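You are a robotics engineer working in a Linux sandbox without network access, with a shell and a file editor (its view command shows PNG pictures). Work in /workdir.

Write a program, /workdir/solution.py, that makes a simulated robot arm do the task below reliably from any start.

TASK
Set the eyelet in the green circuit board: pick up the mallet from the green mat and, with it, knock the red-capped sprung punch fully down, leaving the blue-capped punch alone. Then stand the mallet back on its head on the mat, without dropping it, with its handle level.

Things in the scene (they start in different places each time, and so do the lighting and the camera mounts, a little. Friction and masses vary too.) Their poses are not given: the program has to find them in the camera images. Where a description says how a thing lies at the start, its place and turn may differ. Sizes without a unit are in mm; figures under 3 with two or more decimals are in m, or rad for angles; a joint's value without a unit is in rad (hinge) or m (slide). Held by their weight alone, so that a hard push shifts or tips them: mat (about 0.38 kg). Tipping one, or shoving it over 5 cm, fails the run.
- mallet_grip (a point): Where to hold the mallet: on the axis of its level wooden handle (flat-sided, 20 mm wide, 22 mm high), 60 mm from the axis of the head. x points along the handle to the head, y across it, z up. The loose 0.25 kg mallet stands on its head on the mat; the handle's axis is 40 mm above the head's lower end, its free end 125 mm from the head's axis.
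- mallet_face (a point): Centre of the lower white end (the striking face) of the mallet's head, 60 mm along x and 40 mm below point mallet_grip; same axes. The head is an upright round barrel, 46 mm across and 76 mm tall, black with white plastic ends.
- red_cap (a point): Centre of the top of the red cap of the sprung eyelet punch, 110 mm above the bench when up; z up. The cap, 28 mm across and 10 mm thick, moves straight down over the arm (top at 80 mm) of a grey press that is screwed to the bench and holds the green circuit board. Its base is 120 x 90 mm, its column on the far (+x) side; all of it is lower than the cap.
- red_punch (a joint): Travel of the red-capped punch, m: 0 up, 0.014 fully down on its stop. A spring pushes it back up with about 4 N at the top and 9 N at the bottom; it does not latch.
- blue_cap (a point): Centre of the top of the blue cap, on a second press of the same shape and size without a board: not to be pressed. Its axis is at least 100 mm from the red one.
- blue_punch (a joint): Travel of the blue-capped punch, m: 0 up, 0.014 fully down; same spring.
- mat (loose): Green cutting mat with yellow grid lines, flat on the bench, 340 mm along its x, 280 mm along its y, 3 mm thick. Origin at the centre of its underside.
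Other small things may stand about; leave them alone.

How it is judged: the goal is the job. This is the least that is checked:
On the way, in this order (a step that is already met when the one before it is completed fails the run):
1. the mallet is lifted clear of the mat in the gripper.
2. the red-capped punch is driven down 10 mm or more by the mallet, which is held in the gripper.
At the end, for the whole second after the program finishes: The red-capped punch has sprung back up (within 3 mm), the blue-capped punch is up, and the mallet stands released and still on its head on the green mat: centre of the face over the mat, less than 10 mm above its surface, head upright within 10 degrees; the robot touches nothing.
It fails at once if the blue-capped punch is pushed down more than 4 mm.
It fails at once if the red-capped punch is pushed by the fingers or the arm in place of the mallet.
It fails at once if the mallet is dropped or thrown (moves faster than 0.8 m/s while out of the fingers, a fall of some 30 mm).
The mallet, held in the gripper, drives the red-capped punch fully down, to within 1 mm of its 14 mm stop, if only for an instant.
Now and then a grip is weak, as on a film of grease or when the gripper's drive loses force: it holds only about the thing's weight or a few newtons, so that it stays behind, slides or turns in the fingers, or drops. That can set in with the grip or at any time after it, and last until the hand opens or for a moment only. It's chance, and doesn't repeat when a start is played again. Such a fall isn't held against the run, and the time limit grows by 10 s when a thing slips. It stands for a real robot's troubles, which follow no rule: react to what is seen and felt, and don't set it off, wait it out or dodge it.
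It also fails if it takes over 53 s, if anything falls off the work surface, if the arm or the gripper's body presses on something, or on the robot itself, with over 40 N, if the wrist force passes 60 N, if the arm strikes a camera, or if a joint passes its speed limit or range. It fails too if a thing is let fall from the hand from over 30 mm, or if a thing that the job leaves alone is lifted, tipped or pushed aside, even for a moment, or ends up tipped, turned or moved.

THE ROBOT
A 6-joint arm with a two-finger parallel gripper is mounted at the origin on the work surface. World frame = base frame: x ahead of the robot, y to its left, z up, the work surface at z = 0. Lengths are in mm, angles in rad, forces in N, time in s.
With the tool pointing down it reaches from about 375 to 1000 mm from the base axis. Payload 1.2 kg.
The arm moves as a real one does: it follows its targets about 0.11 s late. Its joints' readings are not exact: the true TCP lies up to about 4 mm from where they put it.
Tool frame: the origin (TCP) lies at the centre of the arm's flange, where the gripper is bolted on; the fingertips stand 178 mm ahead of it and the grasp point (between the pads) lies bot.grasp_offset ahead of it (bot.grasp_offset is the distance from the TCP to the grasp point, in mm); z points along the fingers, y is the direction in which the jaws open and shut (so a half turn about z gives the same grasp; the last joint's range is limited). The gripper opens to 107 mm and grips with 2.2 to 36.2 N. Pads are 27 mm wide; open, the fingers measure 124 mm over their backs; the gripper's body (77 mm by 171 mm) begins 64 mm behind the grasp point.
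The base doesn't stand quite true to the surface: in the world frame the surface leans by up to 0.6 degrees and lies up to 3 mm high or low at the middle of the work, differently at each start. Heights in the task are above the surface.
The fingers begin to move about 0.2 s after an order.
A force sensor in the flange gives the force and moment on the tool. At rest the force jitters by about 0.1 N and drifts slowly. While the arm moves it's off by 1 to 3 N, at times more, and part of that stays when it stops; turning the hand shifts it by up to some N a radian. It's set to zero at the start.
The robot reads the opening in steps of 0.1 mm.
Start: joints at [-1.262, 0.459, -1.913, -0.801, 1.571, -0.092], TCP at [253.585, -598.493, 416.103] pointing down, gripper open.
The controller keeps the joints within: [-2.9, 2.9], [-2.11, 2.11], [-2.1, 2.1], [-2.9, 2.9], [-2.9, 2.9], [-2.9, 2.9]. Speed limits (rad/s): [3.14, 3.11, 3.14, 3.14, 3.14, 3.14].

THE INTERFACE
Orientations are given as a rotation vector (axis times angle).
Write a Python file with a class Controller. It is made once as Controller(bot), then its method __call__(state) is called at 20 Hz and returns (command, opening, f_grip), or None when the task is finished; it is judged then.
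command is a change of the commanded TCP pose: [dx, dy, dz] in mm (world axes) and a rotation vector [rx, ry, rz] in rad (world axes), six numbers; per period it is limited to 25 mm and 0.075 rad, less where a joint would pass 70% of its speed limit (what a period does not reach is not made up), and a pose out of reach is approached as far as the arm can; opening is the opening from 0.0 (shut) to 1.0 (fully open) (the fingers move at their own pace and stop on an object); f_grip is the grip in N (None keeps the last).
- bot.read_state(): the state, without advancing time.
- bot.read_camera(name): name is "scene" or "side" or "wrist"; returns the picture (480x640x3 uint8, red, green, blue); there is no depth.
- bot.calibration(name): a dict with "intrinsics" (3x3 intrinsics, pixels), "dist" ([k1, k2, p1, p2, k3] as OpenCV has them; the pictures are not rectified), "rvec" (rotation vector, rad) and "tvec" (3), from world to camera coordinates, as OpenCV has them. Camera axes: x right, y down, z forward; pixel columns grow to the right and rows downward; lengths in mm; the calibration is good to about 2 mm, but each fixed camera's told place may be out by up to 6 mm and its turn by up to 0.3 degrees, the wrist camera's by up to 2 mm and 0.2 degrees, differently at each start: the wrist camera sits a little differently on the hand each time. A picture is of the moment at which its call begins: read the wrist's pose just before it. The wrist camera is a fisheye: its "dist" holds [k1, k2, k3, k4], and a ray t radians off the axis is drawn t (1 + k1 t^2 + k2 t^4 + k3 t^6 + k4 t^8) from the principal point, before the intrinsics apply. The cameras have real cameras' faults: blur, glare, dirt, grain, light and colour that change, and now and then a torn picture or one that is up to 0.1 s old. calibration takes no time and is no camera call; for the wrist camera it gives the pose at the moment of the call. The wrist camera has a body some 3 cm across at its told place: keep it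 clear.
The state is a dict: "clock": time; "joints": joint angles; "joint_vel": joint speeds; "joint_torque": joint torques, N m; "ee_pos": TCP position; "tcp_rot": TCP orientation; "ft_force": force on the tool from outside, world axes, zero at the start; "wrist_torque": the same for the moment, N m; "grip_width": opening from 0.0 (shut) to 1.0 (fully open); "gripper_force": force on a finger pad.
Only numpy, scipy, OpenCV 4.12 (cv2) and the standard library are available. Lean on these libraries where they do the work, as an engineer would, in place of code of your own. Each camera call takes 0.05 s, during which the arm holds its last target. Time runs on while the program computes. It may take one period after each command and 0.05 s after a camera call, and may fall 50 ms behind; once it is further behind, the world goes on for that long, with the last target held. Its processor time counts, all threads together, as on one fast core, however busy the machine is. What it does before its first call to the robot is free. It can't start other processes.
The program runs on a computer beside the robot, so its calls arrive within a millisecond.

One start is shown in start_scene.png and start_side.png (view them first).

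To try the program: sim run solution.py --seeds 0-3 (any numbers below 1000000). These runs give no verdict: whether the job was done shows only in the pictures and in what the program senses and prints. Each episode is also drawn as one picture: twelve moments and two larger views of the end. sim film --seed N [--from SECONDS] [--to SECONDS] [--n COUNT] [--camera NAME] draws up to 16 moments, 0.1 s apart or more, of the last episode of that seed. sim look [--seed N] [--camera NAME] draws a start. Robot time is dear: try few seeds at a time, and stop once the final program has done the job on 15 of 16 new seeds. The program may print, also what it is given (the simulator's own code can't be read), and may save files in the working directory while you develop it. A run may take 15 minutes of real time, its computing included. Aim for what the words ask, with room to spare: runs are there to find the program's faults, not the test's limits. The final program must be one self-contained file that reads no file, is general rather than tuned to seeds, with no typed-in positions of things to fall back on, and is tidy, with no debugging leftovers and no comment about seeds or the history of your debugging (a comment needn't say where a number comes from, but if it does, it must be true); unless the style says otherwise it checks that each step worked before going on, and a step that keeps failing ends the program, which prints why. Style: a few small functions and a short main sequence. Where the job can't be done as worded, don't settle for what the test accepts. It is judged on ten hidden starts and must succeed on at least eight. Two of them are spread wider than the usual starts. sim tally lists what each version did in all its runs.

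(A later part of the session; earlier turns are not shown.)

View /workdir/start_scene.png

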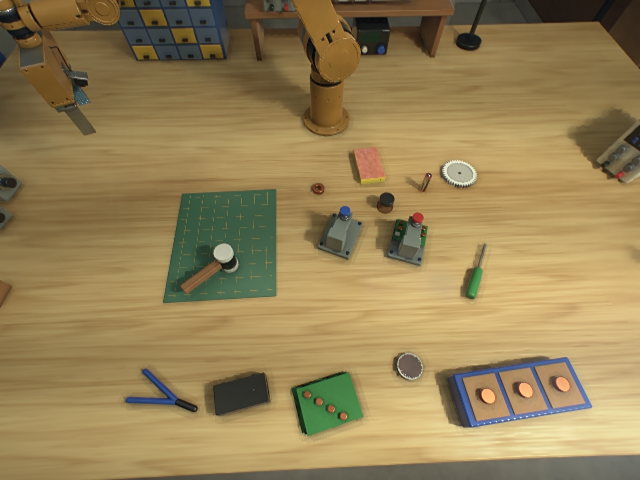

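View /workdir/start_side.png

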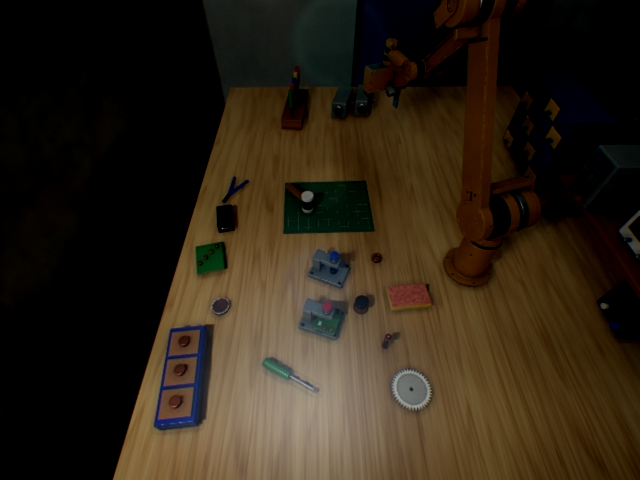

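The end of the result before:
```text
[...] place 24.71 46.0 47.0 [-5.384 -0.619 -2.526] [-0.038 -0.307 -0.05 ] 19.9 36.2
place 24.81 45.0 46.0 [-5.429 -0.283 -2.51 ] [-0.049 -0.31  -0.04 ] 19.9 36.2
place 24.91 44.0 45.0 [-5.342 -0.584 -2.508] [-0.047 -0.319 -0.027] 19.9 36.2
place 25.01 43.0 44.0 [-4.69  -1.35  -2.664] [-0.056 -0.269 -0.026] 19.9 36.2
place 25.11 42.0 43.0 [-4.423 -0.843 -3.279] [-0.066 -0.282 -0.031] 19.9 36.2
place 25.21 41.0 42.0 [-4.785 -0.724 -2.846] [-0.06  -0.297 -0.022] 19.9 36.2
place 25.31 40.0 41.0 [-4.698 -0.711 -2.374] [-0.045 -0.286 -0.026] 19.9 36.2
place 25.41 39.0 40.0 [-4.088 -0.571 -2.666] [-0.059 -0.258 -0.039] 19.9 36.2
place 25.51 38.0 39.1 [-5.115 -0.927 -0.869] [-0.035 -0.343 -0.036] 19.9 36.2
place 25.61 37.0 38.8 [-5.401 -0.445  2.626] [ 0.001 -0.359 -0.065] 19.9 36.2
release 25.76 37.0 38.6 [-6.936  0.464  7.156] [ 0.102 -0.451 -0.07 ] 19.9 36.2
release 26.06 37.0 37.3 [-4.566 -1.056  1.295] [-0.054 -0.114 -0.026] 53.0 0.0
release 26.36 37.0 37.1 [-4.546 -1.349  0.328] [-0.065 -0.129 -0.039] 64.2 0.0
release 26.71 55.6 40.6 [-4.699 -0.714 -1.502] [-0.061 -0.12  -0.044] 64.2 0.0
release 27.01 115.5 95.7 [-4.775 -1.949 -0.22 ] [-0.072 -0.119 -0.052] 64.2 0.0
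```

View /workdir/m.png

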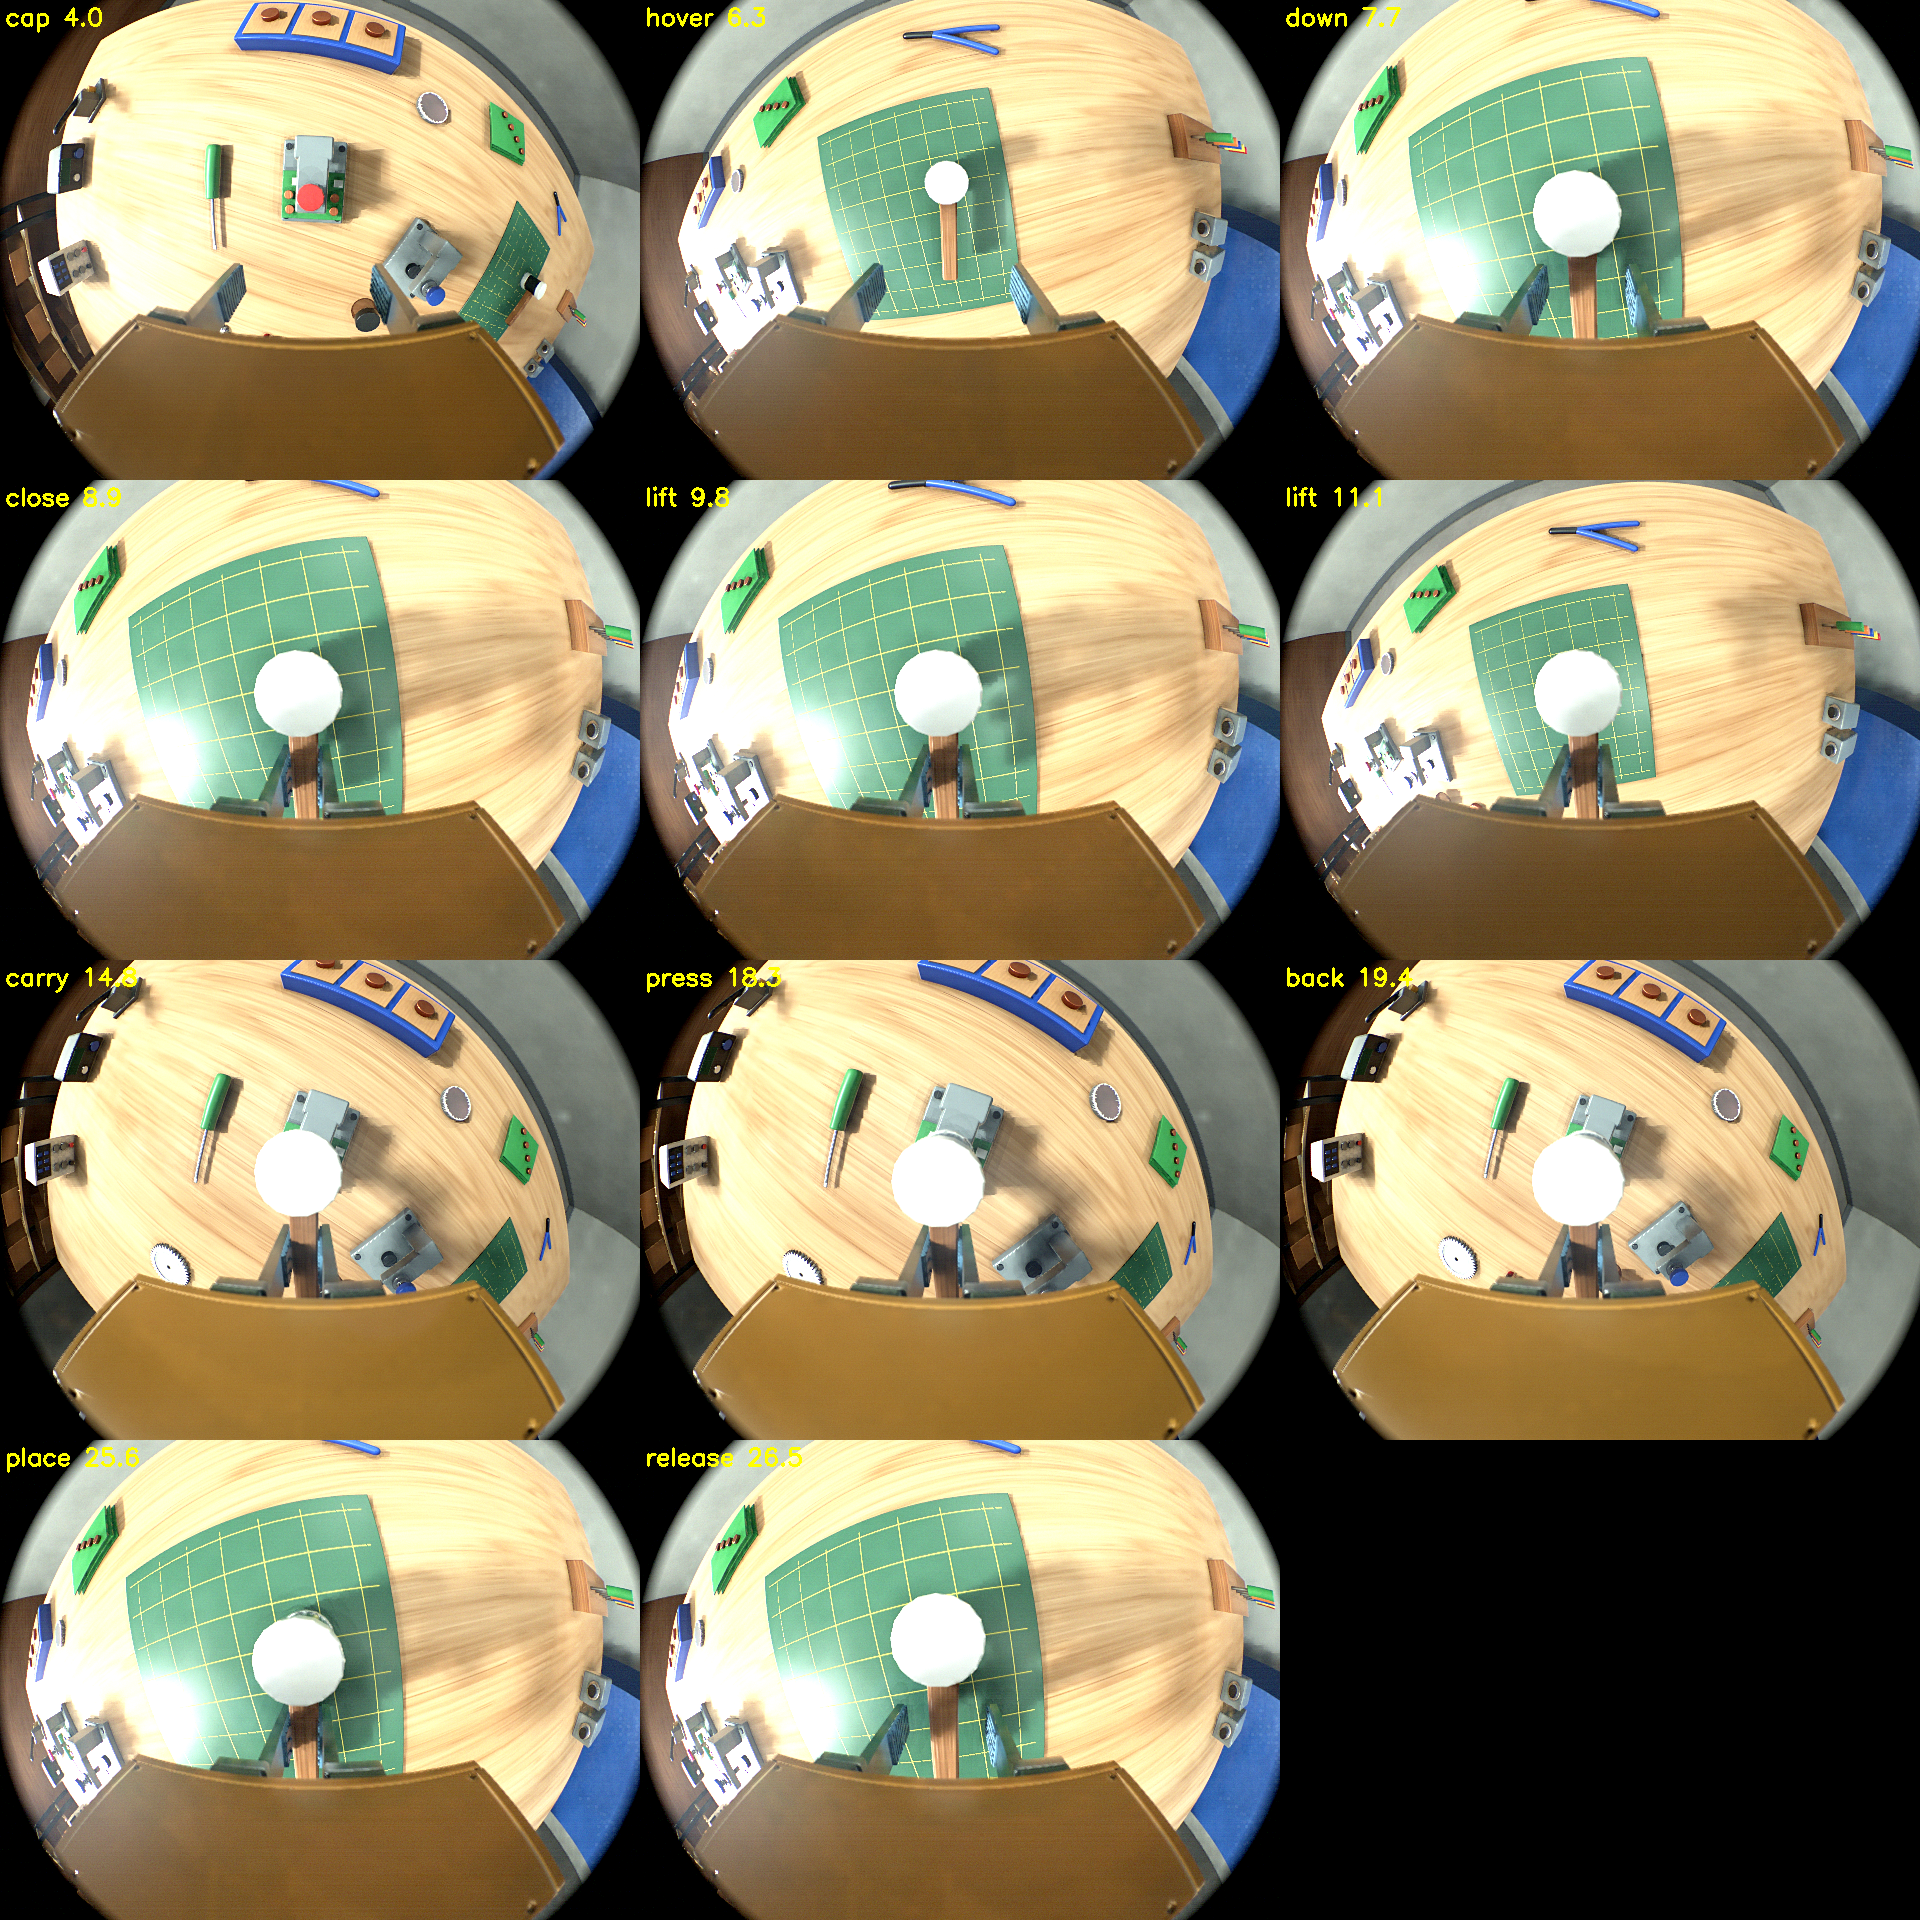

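```bash
cd /workdir; cat > kin2.py <<'E'
SHOULDER,UPPER,FORE,WRIST,FLANGE,OFFSET=263.58,518.4,379.15,153.79,40.19,59.96
M=Rot.from_matrix([[0,0,1],[0,-1,0],[1,0,0]])
def wrist_frame(q1,a4,q5): return Rot.from_euler('ZYZ',[q1,a4,q5-np.pi/2])*M
def fk(q):
    a=np.cumsum([q[1],-q[2],q[3]]);L=np.array([UPPER,FORE,WRIST])
    R=wrist_frame(q[0],a[2],q[4])*Rot.from_euler('z',q[5])
    return Rot.from_euler('z',q[0]).apply([L@np.sin(a),OFFSET,SHOULDER+L@np.cos(a)])+FLANGE*R.apply([0,0,1]),R
def ik(p,R,fold):
    z=R.apply([0,0,1]);w=p-FLANGE*z
    q1=np.arctan2(w[1],w[0])-np.arcsin(OFFSET/np.hypot(*w[:2]))
    w,z=Rot.from_euler('z',-q1).apply([w,z])
    q5=fold*np.arccos(-z[1]);a4=np.arctan2(-fold*z[2],fold*z[0])%(2*np.pi)
    r,h=w[0]-WRIST*np.sin(a4),w[2]-SHOULDER-WRIST*np.cos(a4)
    e=np.arccos((r*r+h*h-UPPER**2-FORE**2)/(2*UPPER*FORE))
    a2=np.arctan2(r,h)-np.arctan2(FORE*np.sin(e),UPPER+FORE*np.cos(e))
    return np.array([q1,a2,-e,a4-a2-e,q5,(wrist_frame(q1,a4,q5).inv()*R).as_rotvec()[2]])
E
cat > exp2.py <<'E'
import pickle,time
np.set_printoptions(precision=2,suppress=True,linewidth=200)
def frame(yaw,pitch=0): return Rot.from_euler('ZY',[yaw,pitch])*Rot.from_rotvec([np.pi,0,0])
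class Controller:
    def __init__(s,bot):
        s.bot=bot;s.q=bot.read_state()['joints'].copy();s.gen=s.main();s.n=0
    def __call__(s,st):
        s.st=st;s.n+=1
        if s.n%5==0:print(round(st['clock'],2),s.q,st['joints']-s.q,st['joint_torque'],st['ft_force'],st['ee_pos'])
        return next(s.gen,None)
    def jm(s,q,T):
        a=s.q;n=int(T*20)
        for i in range(1,n+7):
            u=min(i/n,1);q2=a+(q-a)*u*u*(3-2*u)
            (p0,R0),(p1,R1)=fk(s.q),fk(q2);s.q=q2
            c=np.r_[p1-p0,(R1*R0.inv()).as_rotvec()]
            if np.linalg.norm(c[:3])>25 or np.linalg.norm(c[3:])>.075:print('fast',c)
            yield c,1.,None
    def main(s):
        yield from s.jm(ik(np.array([480,-200,380.]),frame(np.pi-.5),-1),5)
        yield from s.jm(ik(np.array([350,-150,330.]),frame(np.pi-.5+1.5),-1),2)
        yield from s.jm(ik(np.array([550,-240,330.]),frame(np.pi-.5+2.8),-1),2)
        yield from s.jm(ik(np.array([650,-280,330.]),frame(np.pi-.5+2.8),-1),3)
E
cat vis.py kin2.py exp2.py > e2.py; python3 -c "
from e2 import *
q0=np.array([-1.26240481,  0.45851668, -1.91292256, -0.8000374 ,  1.57079996,-0.09241249]);p,R=fk(q0);print(p,R.as_rotvec(),ik(p,R,1))
q1=ik(np.array([480,-200,380.]),frame(np.pi-.5),-1);print(q1,ik(np.array([650,-280,330.]),frame(np.pi-.5+2.8),-1))
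for u in np.linspace(0,1,11):
  p,R=fk(q0+(q1-q0)*u);print(p,p+R.apply([0,0,178]))
" && sim run e2.py --seeds 0-0
```

```text
[ 253.57 -598.47  416.  ] [-2.62  1.73  0.  ] [-1.26  0.46 -1.91 -0.8   1.57 -0.09]
[-0.51  0.77 -1.41  2.53 -1.57 -0.01] [-0.49  1.22 -0.54  2.95 -1.57 -2.79]
[ 253.57 -598.47  416.  ] [ 253.54 -598.37  238.  ]
[ 286.3  -582.36  370.16] [ 215.68 -554.35  209.18]
[ 314.71 -555.07  334.85] [ 183.39 -525.46  218.38]
[ 340.06 -521.16  310.42] [ 173.   -521.58  248.96]
[ 363.7  -483.26  295.48] [ 194.92 -537.22  278.5 ]
[ 386.22 -442.04  288.33] [ 248.31 -554.58  288.33]
[ 407.27 -397.26  288.23] [ 320.54 -551.77  271.22]
[ 426.15 -348.95  295.94] [ 392.21 -512.5   234.43]
[ 442.98 -298.32  313.15] [ 445.59 -432.86  196.64]
[ 459.64 -247.77  341.29] [ 472.83 -322.51  180.28]
[ 480. -200.  380.] [ 480. -200.  202.]
seed 0: ran (14.5 s)
  peaks (forces smoothed over 0.04 s; joint_speed as a share of its limit): {'wrist_N': 0.47, 'joint_speed': 0.41}
  printed:
    0.2 [-1.26  0.46 -1.91 -0.78  1.56 -0.09] [-0.   -0.   -0.   -0.01  0.01 -0.  ] [  1.69 -20.27   9.02  -1.6   -0.1    0.04] [-1.24  0.26 -0.39] [ 253.77 -598.44  415.61]
    0.45 [-1.25  0.47 -1.9  -0.72  1.5  -0.09] [-0.01 -0.   -0.   -0.03  0.03 -0.  ] [  1.49 -17.8    8.99  -1.54  -0.13   0.09] [-0.28 -0.22  0.34] [ 258.42 -596.96  409.64]
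    0.7 [-1.22  0.47 -1.89 -0.62  1.4  -0.09] [-0.01 -0.   -0.01 -0.04  0.04 -0.  ] [  1.46 -18.25   8.95  -1.46  -0.21   0.09] [-1.09 -0.08  0.01] [ 267.32 -593.64  396.68]
    0.95 [-1.19  0.49 -1.87 -0.48  1.27 -0.08] [-0.01 -0.01 -0.01 -0.06  0.05 -0.  ] [  1.41 -18.46   8.87  -1.37  -0.29   0.09] [-1.08 -0.7   0.05] [ 279.33 -587.12  379.94]
    1.2 [-1.15  0.5  -1.84 -0.32  1.11 -0.08] [-0.02 -0.01 -0.01 -0.07  0.06 -0.  ] [  1.39 -18.77   8.75  -1.18  -0.41   0.08] [0.05 0.87 0.07] [ 293.64 -576.47  360.77]
    1.45 [-1.11  0.52 -1.81 -0.12  0.93 -0.08] [-0.02 -0.01 -0.01 -0.08  0.07 -0.  ] [  1.33 -19.08   8.62  -0.95  -0.49   0.07] [-1.53 -0.9   0.72] [ 309.32 -561.18  341.33]
    1.7 [-1.06  0.54 -1.78  0.09  0.73 -0.07] [-0.02 -0.01 -0.01 -0.09  0.08 -0.  ] [  1.29 -19.4    8.4   -0.69  -0.53   0.08] [-2.4  -0.34  1.51] [ 325.74 -541.33  323.54]
    1.95 [-1.01  0.56 -1.74  0.33  0.51 -0.06] [-0.02 -0.01 -0.01 -0.09  0.09 -0.  ] [  1.24 -19.72   8.2   -0.4   -0.51   0.08] [-1.49  0.05  1.6 ] [ 342.52 -517.54  308.82]
    2.2 [-0.95  0.58 -1.71  0.57  0.28 -0.06] [-0.02 -0.01 -0.01 -0.1   0.09 -0.  ] [  1.2  -20.14   7.98  -0.13  -0.4    0.08] [-4.88 -0.85  3.21] [ 359.5  -490.51  297.88]
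    2.45 [-0.9   0.61 -1.67  0.82  0.05 -0.05] [-0.02 -0.01 -0.02 -0.1   0.09 -0.01] [  1.14 -21.5    7.4    0.01  -0.22  -0.07] [-3.82 -1.43  3.98] [ 376.47 -460.84  290.85]
    2.7 [-0.84  0.63 -1.63  1.07 -0.19 -0.05] [-0.02 -0.01 -0.02 -0.1   0.09 -0.01] [  1.12 -22.96   6.8    0.36  -0.     0.09] [-3.36 -3.1   3.62] [ 393.05 -428.93  287.98]
    2.95 [-0.79  0.65 -1.6   1.31 -0.42 -0.04] [-0.02 -0.01 -0.01 -0.1   0.09 -0.  ] [  0.98 -21.19   7.35   0.66   0.14   0.09] [-2.49 -5.23  6.09] [ 408.39 -395.09  288.48]
    3.2 [-0.73  0.68 -1.56  1.55 -0.64 -0.03] [-0.02 -0.01 -0.01 -0.09  0.09 -0.  ] [  0.91 -21.72   7.15   0.96   0.27   0.09] [-2.82 -7.36  4.74] [ 422.2  -360.39  293.46]
    3.45 [-0.68  0.7  -1.53  1.77 -0.85 -0.03] [-0.02 -0.01 -0.01 -0.09  0.08 -0.  ] [  0.81 -22.03   6.94   1.21   0.33   0.1 ] [-1.78 -7.86  5.91] [ 434.2  -326.08  302.51]
    3.7 [-0.64  0.71 -1.5   1.97 -1.04 -0.02] [-0.02 -0.01 -0.01 -0.08  0.07 -0.  ] [  0.76 -22.3    6.73   1.46   0.3    0.09] [-0.22 -9.43  3.9 ] [ 444.64 -293.72  315.19]
    3.95 [-0.6   0.73 -1.47  2.15 -1.21 -0.02] [-0.02 -0.01 -0.01 -0.07  0.06 -0.  ] [  0.64 -22.55   6.53   1.68   0.22   0.09] [ 0.15 -8.98  2.14] [ 453.97 -264.81  330.36]
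    4.2 [-0.56  0.74 -1.45  2.3  -1.36 -0.02] [-0.01 -0.01 -0.01 -0.06  0.05 -0.  ] [  0.58 -22.76   6.36   1.87   0.15   0.11] [  1.48 -10.19   2.61] [ 462.46 -240.5   346.22]
    4.45 [-0.54  0.76 -1.43  2.42 -1.47 -0.01] [-0.01 -0.   -0.01 -0.04  0.04 -0.  ] [  0.49 -22.94   6.25   1.96   0.04   0.1 ] [ 1.54 -9.29 -0.17] [ 470.   -221.52  360.79]
    4.7 [-0.52  0.76 -1.42  2.5  -1.54 -0.01] [-0.01 -0.   -0.   -0.03  0.03 -0.  ] [  0.37 -23.14   6.16   2.06  -0.02   0.09] [  0.86 -10.     0.78] [ 475.97 -208.29  372.12]
    4.95 [-0.51  0.77 -1.41  2.53 -1.57 -0.01] [-0.   -0.   -0.   -0.01  0.01 -0.  ] [  0.33 -23.27   6.11   2.07  -0.06   0.09] [ 1.32 -9.3  -0.75] [ 479.4  -201.28  378.68]
    5.2 [-0.51  0.77 -1.41  2.53 -1.57 -0.01] [-0. -0.  0. -0.  0. -0.] [  0.7  -23.02   6.21   2.15  -0.09   0.09] [  0.64 -10.08  -0.28] [ 479.99 -200.08  380.  ]
    5.45 [-0.51  0.76 -1.42  2.53 -1.57 -0.04] [ 0.    0.    0.01  0.01 -0.    0.02] [ -0.31 -26.5    3.81   1.53  -0.08  -0.1 ] [  1.05 -10.17   0.3 ] [ 479.85 -199.99  379.88]
    5.7 [-0.52  0.75 -1.46  2.5  -1.57 -0.17] [ 0.    0.01  0.02  0.01 -0.    0.06] [ -1.41 -28.4    4.07   1.64  -0.07  -0.11] [ 2.12 -9.55 -0.34] [ 473.11 -197.52  375.4 ]
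    5.95 [-0.52  0.73 -1.53  2.45 -1.57 -0.4 ] [ 0.    0.01  0.03  0.02 -0.    0.09] [ -1.31 -27.59   4.01   1.65  -0.08  -0.13] [ 3.73 -8.58  0.2 ] [ 458.17 -192.81  368.17]
    6.2 [-0.53  0.71 -1.61  2.39 -1.57 -0.67] [ 0.    0.01  0.03  0.03 -0.    0.11] [ -1.23 -26.51   3.83   1.66  -0.09  -0.12] [ 3.67 -7.69  0.07] [ 437.46 -185.75  358.95]
    6.45 [-0.54  0.69 -1.7   2.32 -1.57 -0.96] [ 0.    0.01  0.03  0.03 -0.    0.11] [ -1.18 -25.32   3.62   1.68  -0.07  -0.11] [ 3.66 -5.82 -0.38] [ 413.54 -176.83  349.47]
    6.7 [-0.55  0.67 -1.78  2.26 -1.57 -1.23] [ 0.    0.01  0.03  0.02 -0.    0.1 ] [ -1.12 -24.04   3.41   1.68  -0.09  -0.08] [ 5.66 -4.84  0.25] [ 389.43 -167.1   341.08]
    6.95 [-0.56  0.65 -1.84  2.22 -1.57 -1.44] [ 0.    0.01  0.02  0.02 -0.    0.08] [ -1.04 -22.9    3.27   1.72  -0.08  -0.1 ] [ 3.18 -4.11  0.34] [ 368.53 -158.08  334.7 ]
    7.2 [-0.56  0.64 -1.88  2.19 -1.57 -1.55] [ 0.    0.    0.01  0.01 -0.    0.04] [ -1.01 -21.94   3.24   1.73  -0.09  -0.06] [ 3.72 -2.2  -0.49] [ 354.48 -151.74  330.88]
    7.45 [-0.56  0.64 -1.88  2.19 -1.57 -1.56] [ 0.  0.  0.  0. -0.  0.] [ -1.14 -22.44   2.67   1.7   -0.07  -0.07] [ 4.01 -3.41 -0.57] [ 350.33 -149.95  329.87]
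    7.7 [-0.56  0.64 -1.88  2.19 -1.57 -1.57] [-0.   -0.   -0.   -0.   -0.    0.01] [ -0.99 -20.04   4.66   2.03  -0.06  -0.1 ] [ 4.08 -2.64 -0.66] [ 350.17 -150.03  329.91]
    7.95 [-0.56  0.67 -1.82  2.22 -1.57 -1.66] [-0.   -0.01 -0.03 -0.02 -0.    0.04] [  1.16 -15.87   5.04   2.22  -0.07  -0.11] [ 2.13 -2.    0.34] [ 360.06 -155.73  330.43]
    8.2 [-0.55  0.71 -1.72  2.28 -1.57 -1.83] [-0.   -0.02 -0.04 -0.02 -0.    0.07] [  1.08 -17.54   5.16   2.22  -0.06  -0.1 ] [ 1.68 -1.23  0.36] [ 385.41 -168.85  329.8 ]
    8.45 [-0.54  0.76 -1.6   2.35 -1.57 -2.05] [-0.   -0.02 -0.05 -0.03 -0.    0.09] [  1.03 -19.87   5.32   2.22  -0.05  -0.1 ] [ 1.19 -0.71  0.25] [ 420.08 -185.98  329.34]
    8.7 [-0.53  0.82 -1.46  2.43 -1.57 -2.28] [-0.   -0.02 -0.05 -0.03 -0.    0.09] [  1.   -22.35   5.5    2.21  -0.07  -0.11] [ 0.84 -0.9   0.41] [ 457.99 -203.61  329.13]
    8.95 [-0.52  0.88 -1.33  2.51 -1.57 -2.5 ] [-0.   -0.02 -0.05 -0.03 -0.    0.08] [  0.93 -24.78   5.69   2.21  -0.06  -0.12] [-1.75 -1.2  -0.79] [ 493.73 -219.06  329.2 ]
    9.2 [-0.52  0.92 -1.22  2.57 -1.57 -2.68] [-0.   -0.02 -0.04 -0.02 -0.    0.07] [  0.84 -26.94   5.78   2.19  -0.05  -0.09] [-0.82 -0.35 -0.61] [ 522.96 -230.72  329.41]
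    9.45 [-0.51  0.95 -1.16  2.6  -1.57 -2.79] [-0.   -0.01 -0.02 -0.01 -0.    0.04] [  0.74 -28.76   5.74   2.17  -0.05  -0.1 ] [-1.55  0.27  0.2 ] [ 542.45 -237.94  329.6 ]
    9.7 [-0.51  0.96 -1.14  2.61 -1.57 -2.81] [-0. -0. -0. -0. -0.  0.] [  0.8  -28.65   6.17   2.19  -0.05  -0.08] [-2.08 -0.57 -0.36] [ 549.63 -240.25  329.74]
    9.95 [-0.51  0.96 -1.14  2.61 -1.57 -2.81] [-0. -0. -0. -0. -0. -0.] [  0.92 -28.08   6.63   2.22  -0.03  -0.08] [-2.09 -0.49  0.25] [ 549.93 -240.08  330.04]
    10.2 [-0.51  0.96 -1.13  2.62 -1.57 -2.81] [-0.   -0.   -0.01 -0.   -0.   -0.  ] [  0.96 -25.37   6.91   2.2   -0.02   0.02] [-2.36  0.19 -0.61] [ 551.78 -240.82  330.51]
    10.45 [-0.51  0.98 -1.09  2.64 -1.57 -2.81] [-0.   -0.01 -0.02 -0.01 -0.   -0.  ] [  0.95 -26.23   6.95   2.22  -0.01   0.07] [-2.34  1.22 -0.79] [ 558.02 -243.65  330.08]
    10.7 [-0.51  1.   -1.04  2.67 -1.57 -2.81] [-0.   -0.01 -0.02 -0.01 -0.   -0.  ] [  0.95 -26.73   7.02   2.21   0.01   0.09] [-1.57  0.38  0.54] [ 567.65 -247.92  330.01]
    10.95 [-0.51  1.03 -0.97  2.71 -1.57 -2.81] [-0.   -0.01 -0.03 -0.01 -0.   -0.  ] [  0.94 -27.42   7.09   2.2    0.02   0.1 ] [-1.44  0.12 -0.85] [ 579.49 -253.11  330.02]
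    11.2 [-0.5   1.06 -0.9   2.75 -1.57 -2.8 ] [-0.   -0.01 -0.03 -0.02 -0.   -0.  ] [  0.95 -28.18   7.2    2.21   0.02   0.07] [-2.8   0.88 -1.01] [ 592.42 -258.6   330.05]
    11.45 [-0.5   1.09 -0.83  2.79 -1.57 -2.8 ] [-0.   -0.01 -0.03 -0.02 -0.   -0.  ] [  0.92 -28.95   7.29   2.21   0.03   0.09] [-2.08 -0.01 -1.01] [ 605.4  -263.91  330.08]
    11.7 [-0.5   1.13 -0.75  2.83 -1.57 -2.8 ] [-0.   -0.01 -0.03 -0.02 -0.   -0.  ] [  0.91 -29.74   7.34   2.22   0.06   0.1 ] [-1.99 -0.02 -0.25] [ 617.57 -268.7   330.08]
    11.95 [-0.5   1.16 -0.69  2.87 -1.57 -2.8 ] [-0.   -0.01 -0.03 -0.01 -0.   -0.  ] [  0.91 -30.41   7.42   2.2    0.07   0.09] [-0.94  0.06 -0.69] [ 628.28 -272.71  330.1 ]
    12.2 [-0.49  1.18 -0.63  2.9  -1.57 -2.79] [-0.   -0.01 -0.02 -0.01 -0.   -0.  ] [  0.86 -32.9    6.41   2.05   0.07   0.07] [-2.01  0.34  0.1 ] [ 637.07 -275.81  330.03]
    12.45 [-0.49  1.2  -0.58  2.93 -1.57 -2.79] [-0.   -0.02 -0.05 -0.03 -0.   -0.  ] [  0.91 -30.69   7.48   2.17   0.01   0.1 ] [-2.61  0.54 -0.14] [ 640.15 -276.47  328.75]
    12.7 [-0.49  1.22 -0.55  2.95 -1.57 -2.79] [-0.   -0.03 -0.07 -0.05 -0.   -0.  ] [  0.89 -31.13   7.53   2.17  -0.07   0.09] [-1.87  0.45 -0.34] [ 641.4  -276.51  327.74]
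    12.95 [-0.49  1.22 -0.54  2.95 -1.57 -2.79] [-0.   -0.03 -0.07 -0.05 -0.   -0.  ] [  0.86 -31.2    7.44   2.17  -0.08   0.08] [-1.81  0.1  -0.08] [ 642.06 -276.55  327.11]
    13.2 [-0.49  1.22 -0.54  2.95 -1.57 -2.79] [-0.   -0.03 -0.07 -0.05 -0.   -0.  ] [  0.9  -31.08   7.58   2.19  -0.09   0.08] [-1.51  0.22  0.12] [ 642.15 -276.57  327.05]
seed 0 drawn, picture: /workdir/pics/film_15_0.png
1 run
```

View /workdir/pics/film_15_0.png

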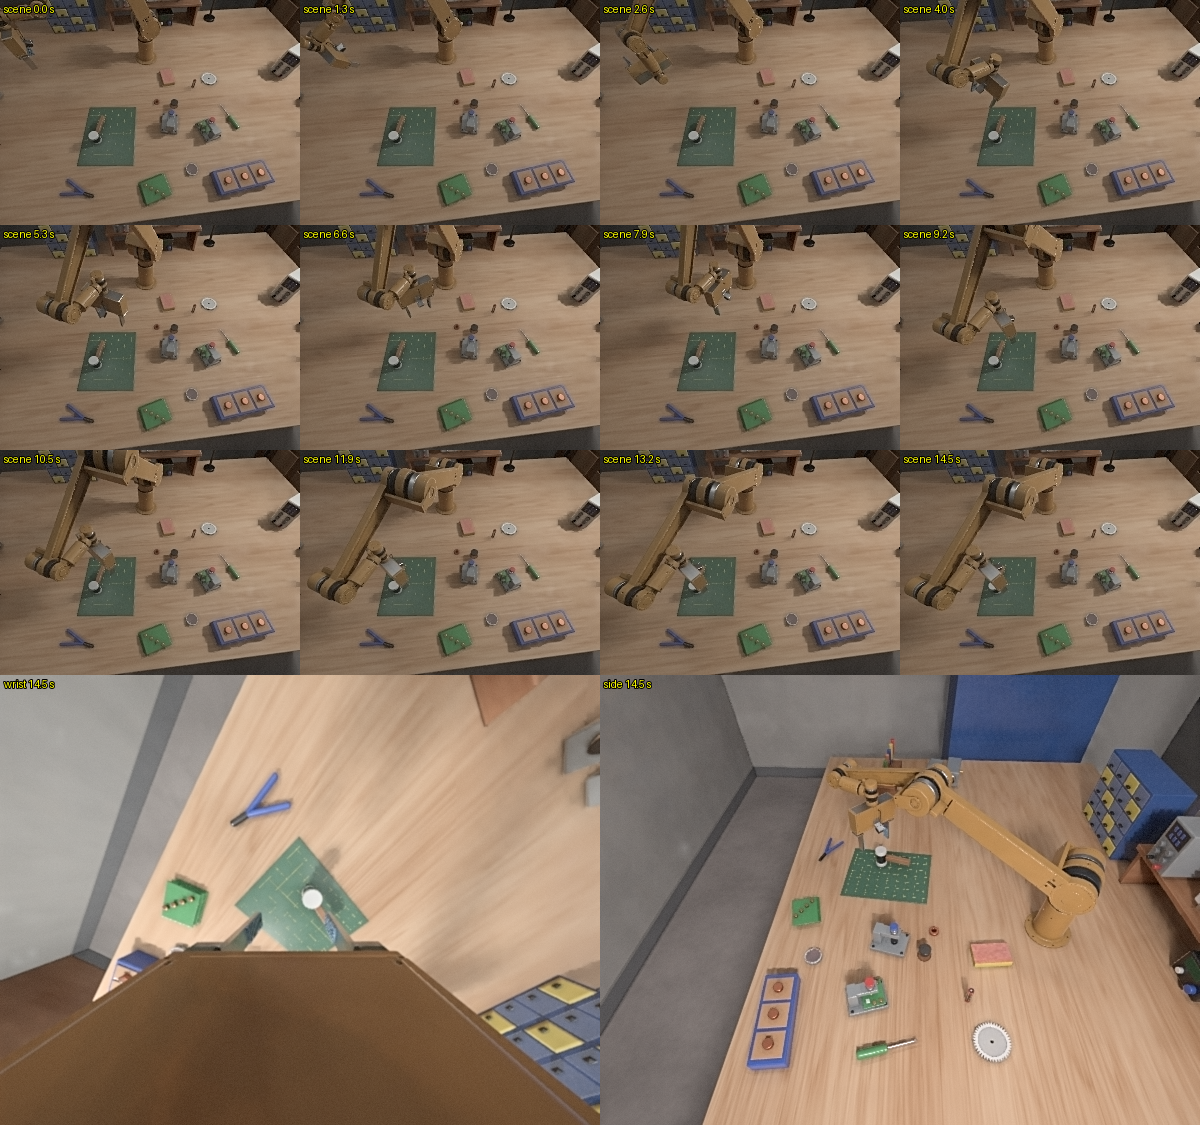

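```bash
cd /workdir; cat > solution.py <<'E'
"""Knock the red punch down with the mallet, then stand the mallet back on the mat.

Lengths are in mm, angles in rad, forces in N. Motions are generators of one command per period.
"""
from dataclasses import dataclass, replace

import cv2
import numpy as np
from scipy.optimize import least_squares
from scipy.spatial.transform import Rotation as Rot

UP = np.array([0.0, 0.0, 1.0])
MAT_Z, CAP_Z, CAP_R, STROKE = 3.0, 110.0, 14.0, 14.0
HEAD_R, HEAD_H, END_H = 23.0, 76.0, 9.0
CARRY_Z = 175.0  # height of the face: a mallet that swings head down still clears the caps
GRIP_N, JAW_MM = 36.2, 107.0

# Link lengths, fitted to the robot's joint and TCP readings.
SHOULDER, UPPER, FORE, WRIST, FLANGE, OFFSET = 263.58, 518.4, 379.15, 153.79, 40.19, 59.96
LOWEST = np.array([-2.9, -2.11, -2.1, -2.9, -2.9, -2.9])
HIGHEST = np.array([2.9, 2.11, -0.3, 2.9, 2.9, 2.9])  # the elbow stays up and bent


class Failed(Exception):
    """The job can't go on."""


class Slipped(Exception):
    """The mallet has moved in the fingers, or left them."""


# ---------------------------------------------------------------- kinematics

def heading(yaw):
    return np.stack([np.cos(yaw), np.sin(yaw), np.zeros_like(yaw)], -1)


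def euler(axes, *angles):
    return Rot.from_euler(axes, np.stack(np.broadcast_arrays(*angles), -1))


def wrist_frame(swing, pitch, roll):
    return euler("ZYZ", swing, pitch, roll - np.pi / 2) * Rot.from_matrix([[0, 0, 1], [0, -1, 0], [1, 0, 0]])


def forward(q):
    """TCP position and rotation for the joint angles q."""
    links, pitch = np.array([UPPER, FORE, WRIST]), np.cumsum([q[1], -q[2], q[3]])
    rot = wrist_frame(q[0], pitch[2], q[4]) * Rot.from_euler("z", q[5])
    wrist = [links @ np.sin(pitch), OFFSET, SHOULDER + links @ np.cos(pitch)]
    return Rot.from_euler("z", q[0]).apply(wrist) + FLANGE * rot.apply(UP), rot


def inverse(pos, rot, fold):
    """Joint angles for TCP poses, with the wrist link pointing out (fold 1) or folded back (-1)."""
    axis = rot.apply(UP)
    (x, y, z), (ax, ay, az) = (pos - FLANGE * axis).T, axis.T
    with np.errstate(invalid="ignore"):
        swing = np.arctan2(y, x) - np.arcsin(np.minimum(OFFSET / np.hypot(x, y), 1))
        cos, sin = np.cos(swing), np.sin(swing)
        roll = fold * np.arccos(ax * sin - ay * cos)
        pitch = np.arctan2(-fold * az, fold * (ax * cos + ay * sin)) % (2 * np.pi)
        out, high = x * cos + y * sin - WRIST * np.sin(pitch), z - SHOULDER - WRIST * np.cos(pitch)
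        elbow = np.arccos((out ** 2 + high ** 2 - UPPER ** 2 - FORE ** 2) / (2 * UPPER * FORE))
    lean = np.arctan2(out, high) - np.arctan2(FORE * np.sin(elbow), UPPER + FORE * np.cos(elbow))
    spin = (wrist_frame(swing, pitch, roll).inv() * rot).as_rotvec().T[2]
    return np.stack([swing, lean, -elbow, pitch - lean - elbow, roll, spin], -1)


def within_limits(q, margin):
    return np.all((q > LOWEST + margin) & (q < HIGHEST - margin), -1)


@dataclass(frozen=True)
class Hold:
    """How the hand holds the upright mallet. The head is always on the wrist camera's side."""
    fold: int
    tilt: float  # of the fingers, about the jaw axis, from straight down towards the head
    length: float  # from the TCP to the grasp point
    back: float = 60.0  # the grasp point lies this far behind the face ...
    above: float = 40.0  # ... and this far above it

    def tcp(self, face, yaw):
        rot = euler("ZYX", yaw, -self.tilt, np.pi)
        return face - self.back * heading(yaw) + self.above * UP - self.length * rot.apply(UP), rot

    def joints(self, face, yaw):
        return inverse(*self.tcp(face, yaw), self.fold)


def at_height(point, z):
    return np.array([point[0], point[1], z])


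def yaw_costs(hold, face, yaws, caps, margin=0.06):
    """Cost of coming straight down to face with each yaw: infinite if out of reach, high near a press."""
    ok = [within_limits(hold.joints(p, yaws), margin) for p in (face - 20 * UP, at_height(face, CARRY_Z))]
    pos, rot = hold.tcp(face, yaws)
    cost = np.where(np.all(ok, 0), 0.0, np.inf)
    for point in [cap + offset for cap in caps for offset in ([0, 0, 0], [60, 0, -20])]:
        local = rot.inv().apply(point - pos)
        beyond = np.abs(local) - [38.5, 85.5, hold.length - 64]
        cost += np.maximum(30 - np.linalg.norm(np.maximum(beyond, 0), axis=-1), 0)
    return cost


def grasp_yaw(hold, face, yaw, caps, margin):
    """(cost, yaw) of the grasp. Where the last joint falls short, the closing jaws turn the mallet."""
    turns = np.linspace(-0.4, 0.4, 41)
    cost = yaw_costs(hold, face, yaw + turns, caps, margin) + 10 * np.abs(turns)
    return cost.min(), yaw + turns[cost.argmin()]


def strike_yaw(hold, caps, spin):
    """(cost, yaw) over the red cap, with the handle away from the blue one and little turning."""
    red, blue = caps
    yaws = np.linspace(-np.pi, np.pi, 120, endpoint=False)
    cost = yaw_costs(hold, red, yaws, []) + 0.3 * np.abs(hold.joints(red, yaws)[:, 5] - spin)
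    cost += np.maximum(110 - np.linalg.norm(red - 100 * heading(yaws) - blue, axis=-1), 0) / 10
    return cost.min(), yaws[cost.argmin()]


def plan(arm, face, yaw, caps):
    """The hold, grasp yaw and strike yaw that reach both the mallet and the red cap."""
    options = []
    for fold in (1, -1):
        for tilt in np.radians(np.arange(0, 41, 5)):
            hold = Hold(fold, tilt, arm.bot.grasp_offset)
            cost, grasp = grasp_yaw(hold, face, yaw, caps, 0.06)
            more, strike = strike_yaw(hold, caps, hold.joints(face, grasp)[5])
            options.append((cost + more + 8 * tilt + 0.5 * (fold * arm.q[4] < 0), hold, grasp, strike))
    cost, *best = min(options, key=lambda option: option[0])
    if not np.isfinite(cost):
        raise Failed("no hold reaches both the mallet and the red cap")
    return best


# ---------------------------------------------------------------- vision

class View:
    """A picture with its calibration."""

    def __init__(self, image, calibration):
        self.image = image
        self.intrinsics, self.dist, rvec, self.tvec = (
            np.array(calibration[key], float) for key in ("intrinsics", "dist", "rvec", "tvec"))
        self.rot = Rot.from_rotvec(rvec).as_matrix()
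        self.eye = -self.rot.T @ self.tvec
        self.lens = cv2.fisheye if len(self.dist) == 4 else cv2

    def plan(self, centre, half, pixel):
        """The picture redrawn on a level square about centre; columns run along x, rows along y."""
        n = int(half / pixel)
        corner = self.rot @ (centre - [n * pixel, n * pixel, 0]) + self.tvec
        to_pixel = np.linalg.inv(np.column_stack([self.rot[:, :2] * pixel, corner]))
        maps = self.lens.initUndistortRectifyMap(
            self.intrinsics, self.dist, np.eye(3), to_pixel, (2 * n + 1, 2 * n + 1), cv2.CV_32FC1)
        return cv2.remap(self.image, *maps, cv2.INTER_LINEAR).astype(np.float32)


def chroma(rgb):
    return np.moveaxis(rgb / (rgb.sum(-1, keepdims=True) + 20), -1, 0)


def redness(rgb):
    r, g, b = chroma(rgb)
    return np.maximum(r - g - 1.5 * np.maximum(g - b, 0), 0)


def blueness(rgb):
    r, g, b = chroma(rgb)
    return np.maximum(b - np.maximum(r, g), 0)


def whiteness(rgb):
    return rgb.min(-1) / 255


def ring_mean(image, inner, outer):
    n = int(np.ceil(outer))
    distance = np.hypot(*np.mgrid[-n:n + 1, -n:n + 1])
    kernel = ((distance >= inner) & (distance <= outer)).astype(np.float32)
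    return cv2.filter2D(image, -1, kernel / kernel.sum())


def spots(image, radius):
    """How well a disc of this radius, in pixels, stands out at each place."""
    return ring_mean(image, 0, 0.9 * radius) - ring_mean(image, 1.15 * radius, 1.6 * radius)


def peak(score, centre, pixel):
    place = cv2.minMaxLoc(score)[3]
    return centre + np.append((np.array(place) - len(score) // 2) * pixel, 0)


def find_cap(scene, side, colour):
    """A coloured spot that both fixed cameras see at the cap's height, with a grey press beyond it."""
    centre = np.array([600, 0, CAP_Z])
    first, second = (cv2.dilate(np.maximum(spots(colour(view.plan(centre, 600, 2)), CAP_R / 2), 0), np.ones((5, 5)))
                     for view in (scene, side))
    grey = np.clip(1 - 4 * np.ptp(chroma(scene.plan(centre + [35, 0, -30], 600, 2)), axis=0), 0, 1)
    return peak(cv2.blur(np.sqrt(first * (second + 0.03)) * ring_mean(grey, 0, 6), (5, 5)), centre, 2)


def find_mat(view):
    """Centre of the largest green patch."""
    centre = np.array([600, 0, MAT_Z])
    r, g, b = chroma(cv2.blur(view.plan(centre, 700, 2), (3, 3)))
    green = cv2.morphologyEx(((g > r + 0.02) & (g > b)).astype(np.uint8), cv2.MORPH_CLOSE, np.ones((5, 5)))
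    outlines = cv2.findContours(green, cv2.RETR_EXTERNAL, cv2.CHAIN_APPROX_SIMPLE)[0]
    if not outlines:
        raise Failed("the mat is not in sight")
    middle = cv2.minAreaRect(max(outlines, key=cv2.contourArea))[0]
    return centre + np.append(2 * np.array(middle) - 700, 0)


def find_spot(view, centre, half, radius, colour):
    return peak(spots(colour(view.plan(centre, half, 2)), radius / 2), centre, 2)


def fit_disc(view, centre, radius, colour):
    """Fit the rim of a level disc near centre: (its centre, ranged by its size; share of the rim seen)."""
    pixel, rays = 0.4, heading(np.linspace(0, 2 * np.pi, 72, endpoint=False))
    for _ in range(2):
        image = cv2.GaussianBlur(colour(view.plan(centre, 1.6 * radius, pixel)), (0, 0), 1.5)
        n = len(image) // 2
        slope = np.gradient(cv2.warpPolar(image, (n, len(rays)), (n, n), n, cv2.INTER_LINEAR), axis=1)
        rim = rays[:, :2] * (slope[:, n // 3:-2].argmin(1) + n // 3)[:, None] * pixel
        sight = view.eye - centre
        rim = rim[rays @ sight < 0.12 * sight[2]]  # the side that shows its flank has no clean edge
        fit = least_squares(lambda p: np.hypot(*(rim - p[:2]).T) - p[2], [0, 0, radius], loss="cauchy", f_scale=0.5)
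        centre = centre + [*fit.x[:2], 0]
    return view.eye + (centre - view.eye) * radius / fit.x[2], np.mean(np.abs(fit.fun) < 1)


def find_handle(view, face):
    """Yaw from the handle to the head: the strip from the head that is browner than its flanks."""
    r, g, _ = chroma(cv2.blur(view.plan(face + 47 * UP, 140, 1), (3, 3)))
    yaws, along, across = np.meshgrid(np.radians(np.arange(0, 360, 0.5)), np.arange(35, 120, 3),
                                      np.arange(-19, 20, 2), indexing="ij")
    x = 140 - along * np.cos(yaws) - across * np.sin(yaws)
    y = 140 - along * np.sin(yaws) + across * np.cos(yaws)
    brown = (r - g)[np.rint(y).astype(int), np.rint(x).astype(int)]
    score = np.where(np.abs(across) < 10, brown, -brown).mean((1, 2))
    return yaws[score.argmax(), 0, 0]


# ---------------------------------------------------------------- motion

class Arm:
    """Keeps the commanded joint angles and turns their changes into TCP commands."""

    def __init__(self, bot):
        self.bot, self.state = bot, bot.read_state()
        self.q, self.opening = np.array(self.state["joints"]), 1.0

    def look(self, camera="wrist", frames=1):
        calibration = self.bot.calibration(camera)
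        pictures = np.sort([self.bot.read_camera(camera) for _ in range(frames)], 0)
        return View(pictures[frames // 2], calibration)

    def step(self, q):
        if not within_limits(q, 0):
            raise Failed("a pose is out of reach")
        (pos0, rot0), (pos1, rot1) = forward(self.q), forward(q)
        self.q = q
        yield np.r_[pos1 - pos0, (rot1 * rot0.inv()).as_rotvec()], self.opening, GRIP_N

    def wait(self, seconds):
        for _ in range(round(20 * seconds)):
            yield from self.step(self.q)

    def move(self, goal, speed=420.0):
        """Run smoothly to the joint angles goal; speed is the TCP's highest, in mm/s."""
        if not within_limits(goal, 0):
            raise Failed("a pose is out of reach")
        start = self.q
        poses = [forward(q) for q in np.linspace(start, goal, 11)]
        seconds = max(max(10 * np.linalg.norm(p1 - p0) / speed, 10 * (r1 * r0.inv()).magnitude() / 1.4)
                      for (p0, r0), (p1, r1) in zip(poses, poses[1:]))
        periods = int(np.ceil(20 * max(seconds, np.abs(goal - start).max() / 2.0, 0.05)))
        rate = np.convolve(np.ones(periods), np.hanning(min(periods, 12) + 3)[1:-1])
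        for share in np.cumsum(rate) / rate.sum():
            yield from self.step(start + share * (goal - start))

    def go(self, goal, speed=420.0):
        """Move, settle and make sure of having arrived."""
        for _ in range(3):
            yield from self.move(goal, speed)
            yield from self.wait(0.25)
            if np.abs(self.state["joints"] - goal).max() < 0.015:
                return
            self.q = np.array(self.state["joints"])
        raise Failed("the arm does not reach its target")

    def shifted(self, rise):
        pos, rot = forward(self.q)
        return inverse(pos + rise * UP, rot, np.sign(self.q[4]))

    def jaws(self, width):
        """Open or shut the fingers and wait until they stand still."""
        self.opening = width / JAW_MM
        yield from self.wait(0.3)
        for _ in range(15):
            before = self.state["grip_width"]
            yield from self.wait(0.1)
            if abs(self.state["grip_width"] - before) < 0.002:
                return

    def push(self, seconds):
        """Mean upward force on the tool while it stands still."""
        forces = []
        for _ in range(round(20 * seconds)):
            yield from self.step(self.q)
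            forces.append(self.state["ft_force"][2])
        return np.mean(forces)

    def touch(self, depth, force):
        """Feel down by at most depth; the TCP's height at contact, or None."""
        rest = yield from self.push(0.2)
        felt = []
        for _ in range(round(depth / 0.8)):
            yield from self.step(self.shifted(-0.8))
            felt = felt + [self.state["ee_pos"][2]] if self.state["ft_force"][2] - rest > force else []
            if len(felt) == 2:
                return felt[0]
        return None


# ---------------------------------------------------------------- the job

def measure(arm, guess, reach, radius, colour):
    """Centre of a level disc within reach of guess, by the wrist camera, or None."""
    for _ in range(3):
        view = arm.look()
        centre, seen = fit_disc(view, find_spot(view, guess, reach + radius, radius, colour), radius, colour)
        if seen > 0.6 and abs(centre[2] - guess[2]) < 20:
            return centre
    return None


def survey(arm):
    """Rough places from the fixed cameras: the mallet's face and yaw, and the red and blue caps."""
    scene, side = arm.look("scene", 3), arm.look("side", 3)
    face = find_spot(scene, find_mat(scene) + HEAD_H * UP, 200, HEAD_R, whiteness) - HEAD_H * UP
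    return face, find_handle(scene, face), [find_cap(scene, side, colour) for colour in (redness, blueness)]


def locate_cap(arm, hold, red, yaw):
    yield from arm.go(hold.joints(at_height(red, CARRY_Z), yaw))
    yield from arm.go(hold.joints(red + 20 * UP, yaw))
    cap = measure(arm, red, 30, CAP_R, redness)
    if cap is None:
        raise Failed("the wrist camera does not find the red cap")
    yield from arm.move(hold.joints(at_height(red, CARRY_Z), yaw))
    eye = arm.look().eye
    return cap + (eye - cap) * (CAP_Z - cap[2]) / (eye - cap)[2]


def head_in_hand(arm, guess):
    pos, rot = forward(arm.state["joints"])
    top = measure(arm, pos + rot.apply(guess), 15, HEAD_R, whiteness)
    return None if top is None else rot.inv().apply(top - pos)


def check_hold(arm, top):
    now = head_in_hand(arm, top)
    print("  hold", round(arm.state["clock"], 1), None if now is None else now - top, round(arm.state["grip_width"] * JAW_MM, 1), round(arm.state["gripper_force"], 1))
    if now is None or np.linalg.norm(now - top) > 7:
        raise Slipped


def job(arm):
    face, yaw, caps = survey(arm)
    hold, yaw, strike = plan(arm, face, yaw, caps)
    print(face, caps, hold, yaw, strike)
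    caps[0] = red = yield from locate_cap(arm, hold, caps[0], strike)
    yield from arm.move(hold.joints(at_height(face, CARRY_Z), yaw))
    yield from arm.go(hold.joints(face + 90 * UP, yaw))
    face = measure(arm, face + HEAD_H * UP, 30, HEAD_R, whiteness) - HEAD_H * UP
    true = find_handle(arm.look(), face)
    yaw = grasp_yaw(hold, face, true, caps, 0.02)[1]
    print("red", red, "face", face, "turn", yaw - true)
    arm.opening = 75 / JAW_MM
    yield from arm.move(hold.joints(face + 50 * UP, yaw))
    yield from arm.go(hold.joints(face + 5 * UP, yaw), 150)
    face = measure(arm, face + HEAD_H * UP, 10, HEAD_R, whiteness) - HEAD_H * UP
    print("face", face)
    yield from arm.go(hold.joints(face, yaw), 150)
    yield from arm.jaws(0)
    pos, rot = hold.tcp(face, yaw)
    nominal = rot.inv().apply(face + HEAD_H * UP - pos)
    top = head_in_hand(arm, nominal)
    print("top", top - nominal)
    yield from arm.go(arm.shifted(15), 80)
    check_hold(arm, top)
    yield from arm.go(hold.joints(at_height(face, CARRY_Z), yaw), 300)
    check_hold(arm, top)
    yield from arm.go(hold.joints(at_height(red, CARRY_Z), strike), 350)
    check_hold(arm, top)
    yield from arm.go(hold.joints(red + 14 * UP, strike), 200)
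    contact = yield from arm.touch(30, 3)
    print("contact", contact - hold.tcp(red, strike)[0][2])
    yield from arm.go(arm.shifted(contact + 25 - forward(arm.q)[0][2]), 150)
    rest = yield from arm.push(0.2)
    yield from arm.move(arm.shifted(-25 - STROKE - 3.5), 300)
    yield from arm.wait(0.15)
    force = yield from arm.push(0.15)
    print("knock", force - rest, contact - arm.state["ee_pos"][2])
    yield from arm.go(hold.joints(at_height(red, CARRY_Z), strike), 250)
    check_hold(arm, top)
    yield from arm.go(hold.joints(at_height(face, CARRY_Z), yaw), 350)
    check_hold(arm, top)
    yield from arm.go(hold.joints(face + 10 * UP, yaw), 250)
    check_hold(arm, top)
    contact = yield from arm.touch(20, 2.5)
    print("mat", contact - hold.tcp(face, yaw)[0][2])
    yield from arm.jaws(75)
    yield from arm.go(arm.shifted(90), 250)
    print("end", measure(arm, face + HEAD_H * UP, 30, HEAD_R, whiteness) - HEAD_H * UP - face)


class Controller:
    def __init__(self, bot):
        self.arm = Arm(bot)
        self.commands = job(self.arm)

    def __call__(self, state):
        self.arm.state = state
        try:
            return next(self.commands, None)
        except Failed as reason:
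            print("Stopped:", reason)
            return None
E
cat > hooks.py <<'E'

import pickle,time,traceback
np.set_printoptions(precision=1,suppress=True,linewidth=200)
_LOG,_PICS=[],[]
_look=Arm.look
def _l(self,camera="wrist",frames=1):
    st=self.bot.read_state();c=self.bot.calibration(camera);v=_look(self,camera,frames);_PICS.append(('',camera,st,c,v.image));return v
Arm.look=_l
_call=Controller.__call__
def _c(self,state):
    _LOG.append(('',state,self.arm.q.copy()))
    try: c=_call(self,state)
    except Exception:
        print(traceback.format_exc()[-500:]);c=None
        for n in('wrist','scene','side'):self.arm.look(n)
    if c is not None and (np.linalg.norm(c[0][:3])>25 or np.linalg.norm(c[0][3:])>.075):print('FAST',c[0])
    if c is None:
        f='d/r_%d.pkl'%(time.time()*1000%1e8);print(f);pickle.dump((_LOG,_PICS),open(f,'wb'))
    return c
Controller.__call__=_c
E
cat > cover.py <<'E'
from solution import *
import time,collections,types
rng=np.random.default_rng(0)
q0=np.array([-1.2624,0.4585,-1.9129,-0.8,1.5708,-0.0924])
arm=types.SimpleNamespace(bot=types.SimpleNamespace(grasp_offset=166.1),q=q0)
C=collections.Counter();t=time.time();low=[];low2=[]
pts=np.array([[x,y,102] for x in(-39,39) for y in(-86,86)]+[[0,y,178] for y in(-62,62)])
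for i in range(300):
    face=np.array([rng.uniform(350,760),rng.uniform(-400,-80),3]);yaw=rng.uniform(-np.pi,np.pi)
    red=np.array([rng.uniform(400,700),rng.uniform(0,400),110]);blue=np.array([rng.uniform(400,700),red[1]+(200 if red[1]<200 else -200),110])
    try: h,g,s=plan(arm,face,yaw,[red,blue])
    except Failed: print('fail',face,yaw,red);continue
    C[(h.fold,round(np.degrees(h.tilt)),abs(g-yaw)>.01)]+=1
    qa=h.joints(at_height(red,CARRY_Z),s);qb=h.joints(at_height(face,CARRY_Z),g)
    low.append(min((p+R.apply(pts))[:,2].min() for p,R in map(forward,np.linspace(q0,qa,25))))
    low2.append(min((p+R.apply([0,0,166]))[2] for p,R in map(forward,np.linspace(qb,qa,15))))
print(sorted(C.items()),(time.time()-t)/300,np.sort(low)[:10],np.sort(low2)[:10])
E
python3 cover.py
```

```text
[((-1, 0, np.False_), 129), ((-1, 0, np.True_), 19), ((-1, 5, np.False_), 12), ((-1, 5, np.True_), 3), ((-1, 10, np.False_), 7), ((-1, 15, np.False_), 2), ((-1, 20, np.False_), 2), ((1, 0, np.False_), 73), ((1, 0, np.True_), 9), ((1, 5, np.False_), 11), ((1, 10, np.False_), 7), ((1, 15, np.False_), 4), ((1, 15, np.True_), 1), ((1, 20, np.False_), 4), ((1, 20, np.True_), 1), ((1, 25, np.False_), 4), ((1, 25, np.True_), 2), ((1, 30, np.False_), 4), ((1, 30, np.True_), 2), ((1, 35, np.False_), 2), ((1, 35, np.True_), 1), ((1, 40, np.False_), 1)] 0.26681321144104003 [133.8095723  146.26034524 146.31021128 146.70540561 146.82859102
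 147.31857751 147.39941005 147.41952213 147.42751116 147.55957106] [208.66291703 210.81234143 212.55476317 212.90333683 213.10360012
 213.17787906 213.27407838 213.47963908 214.19266242 214.21522439]
```

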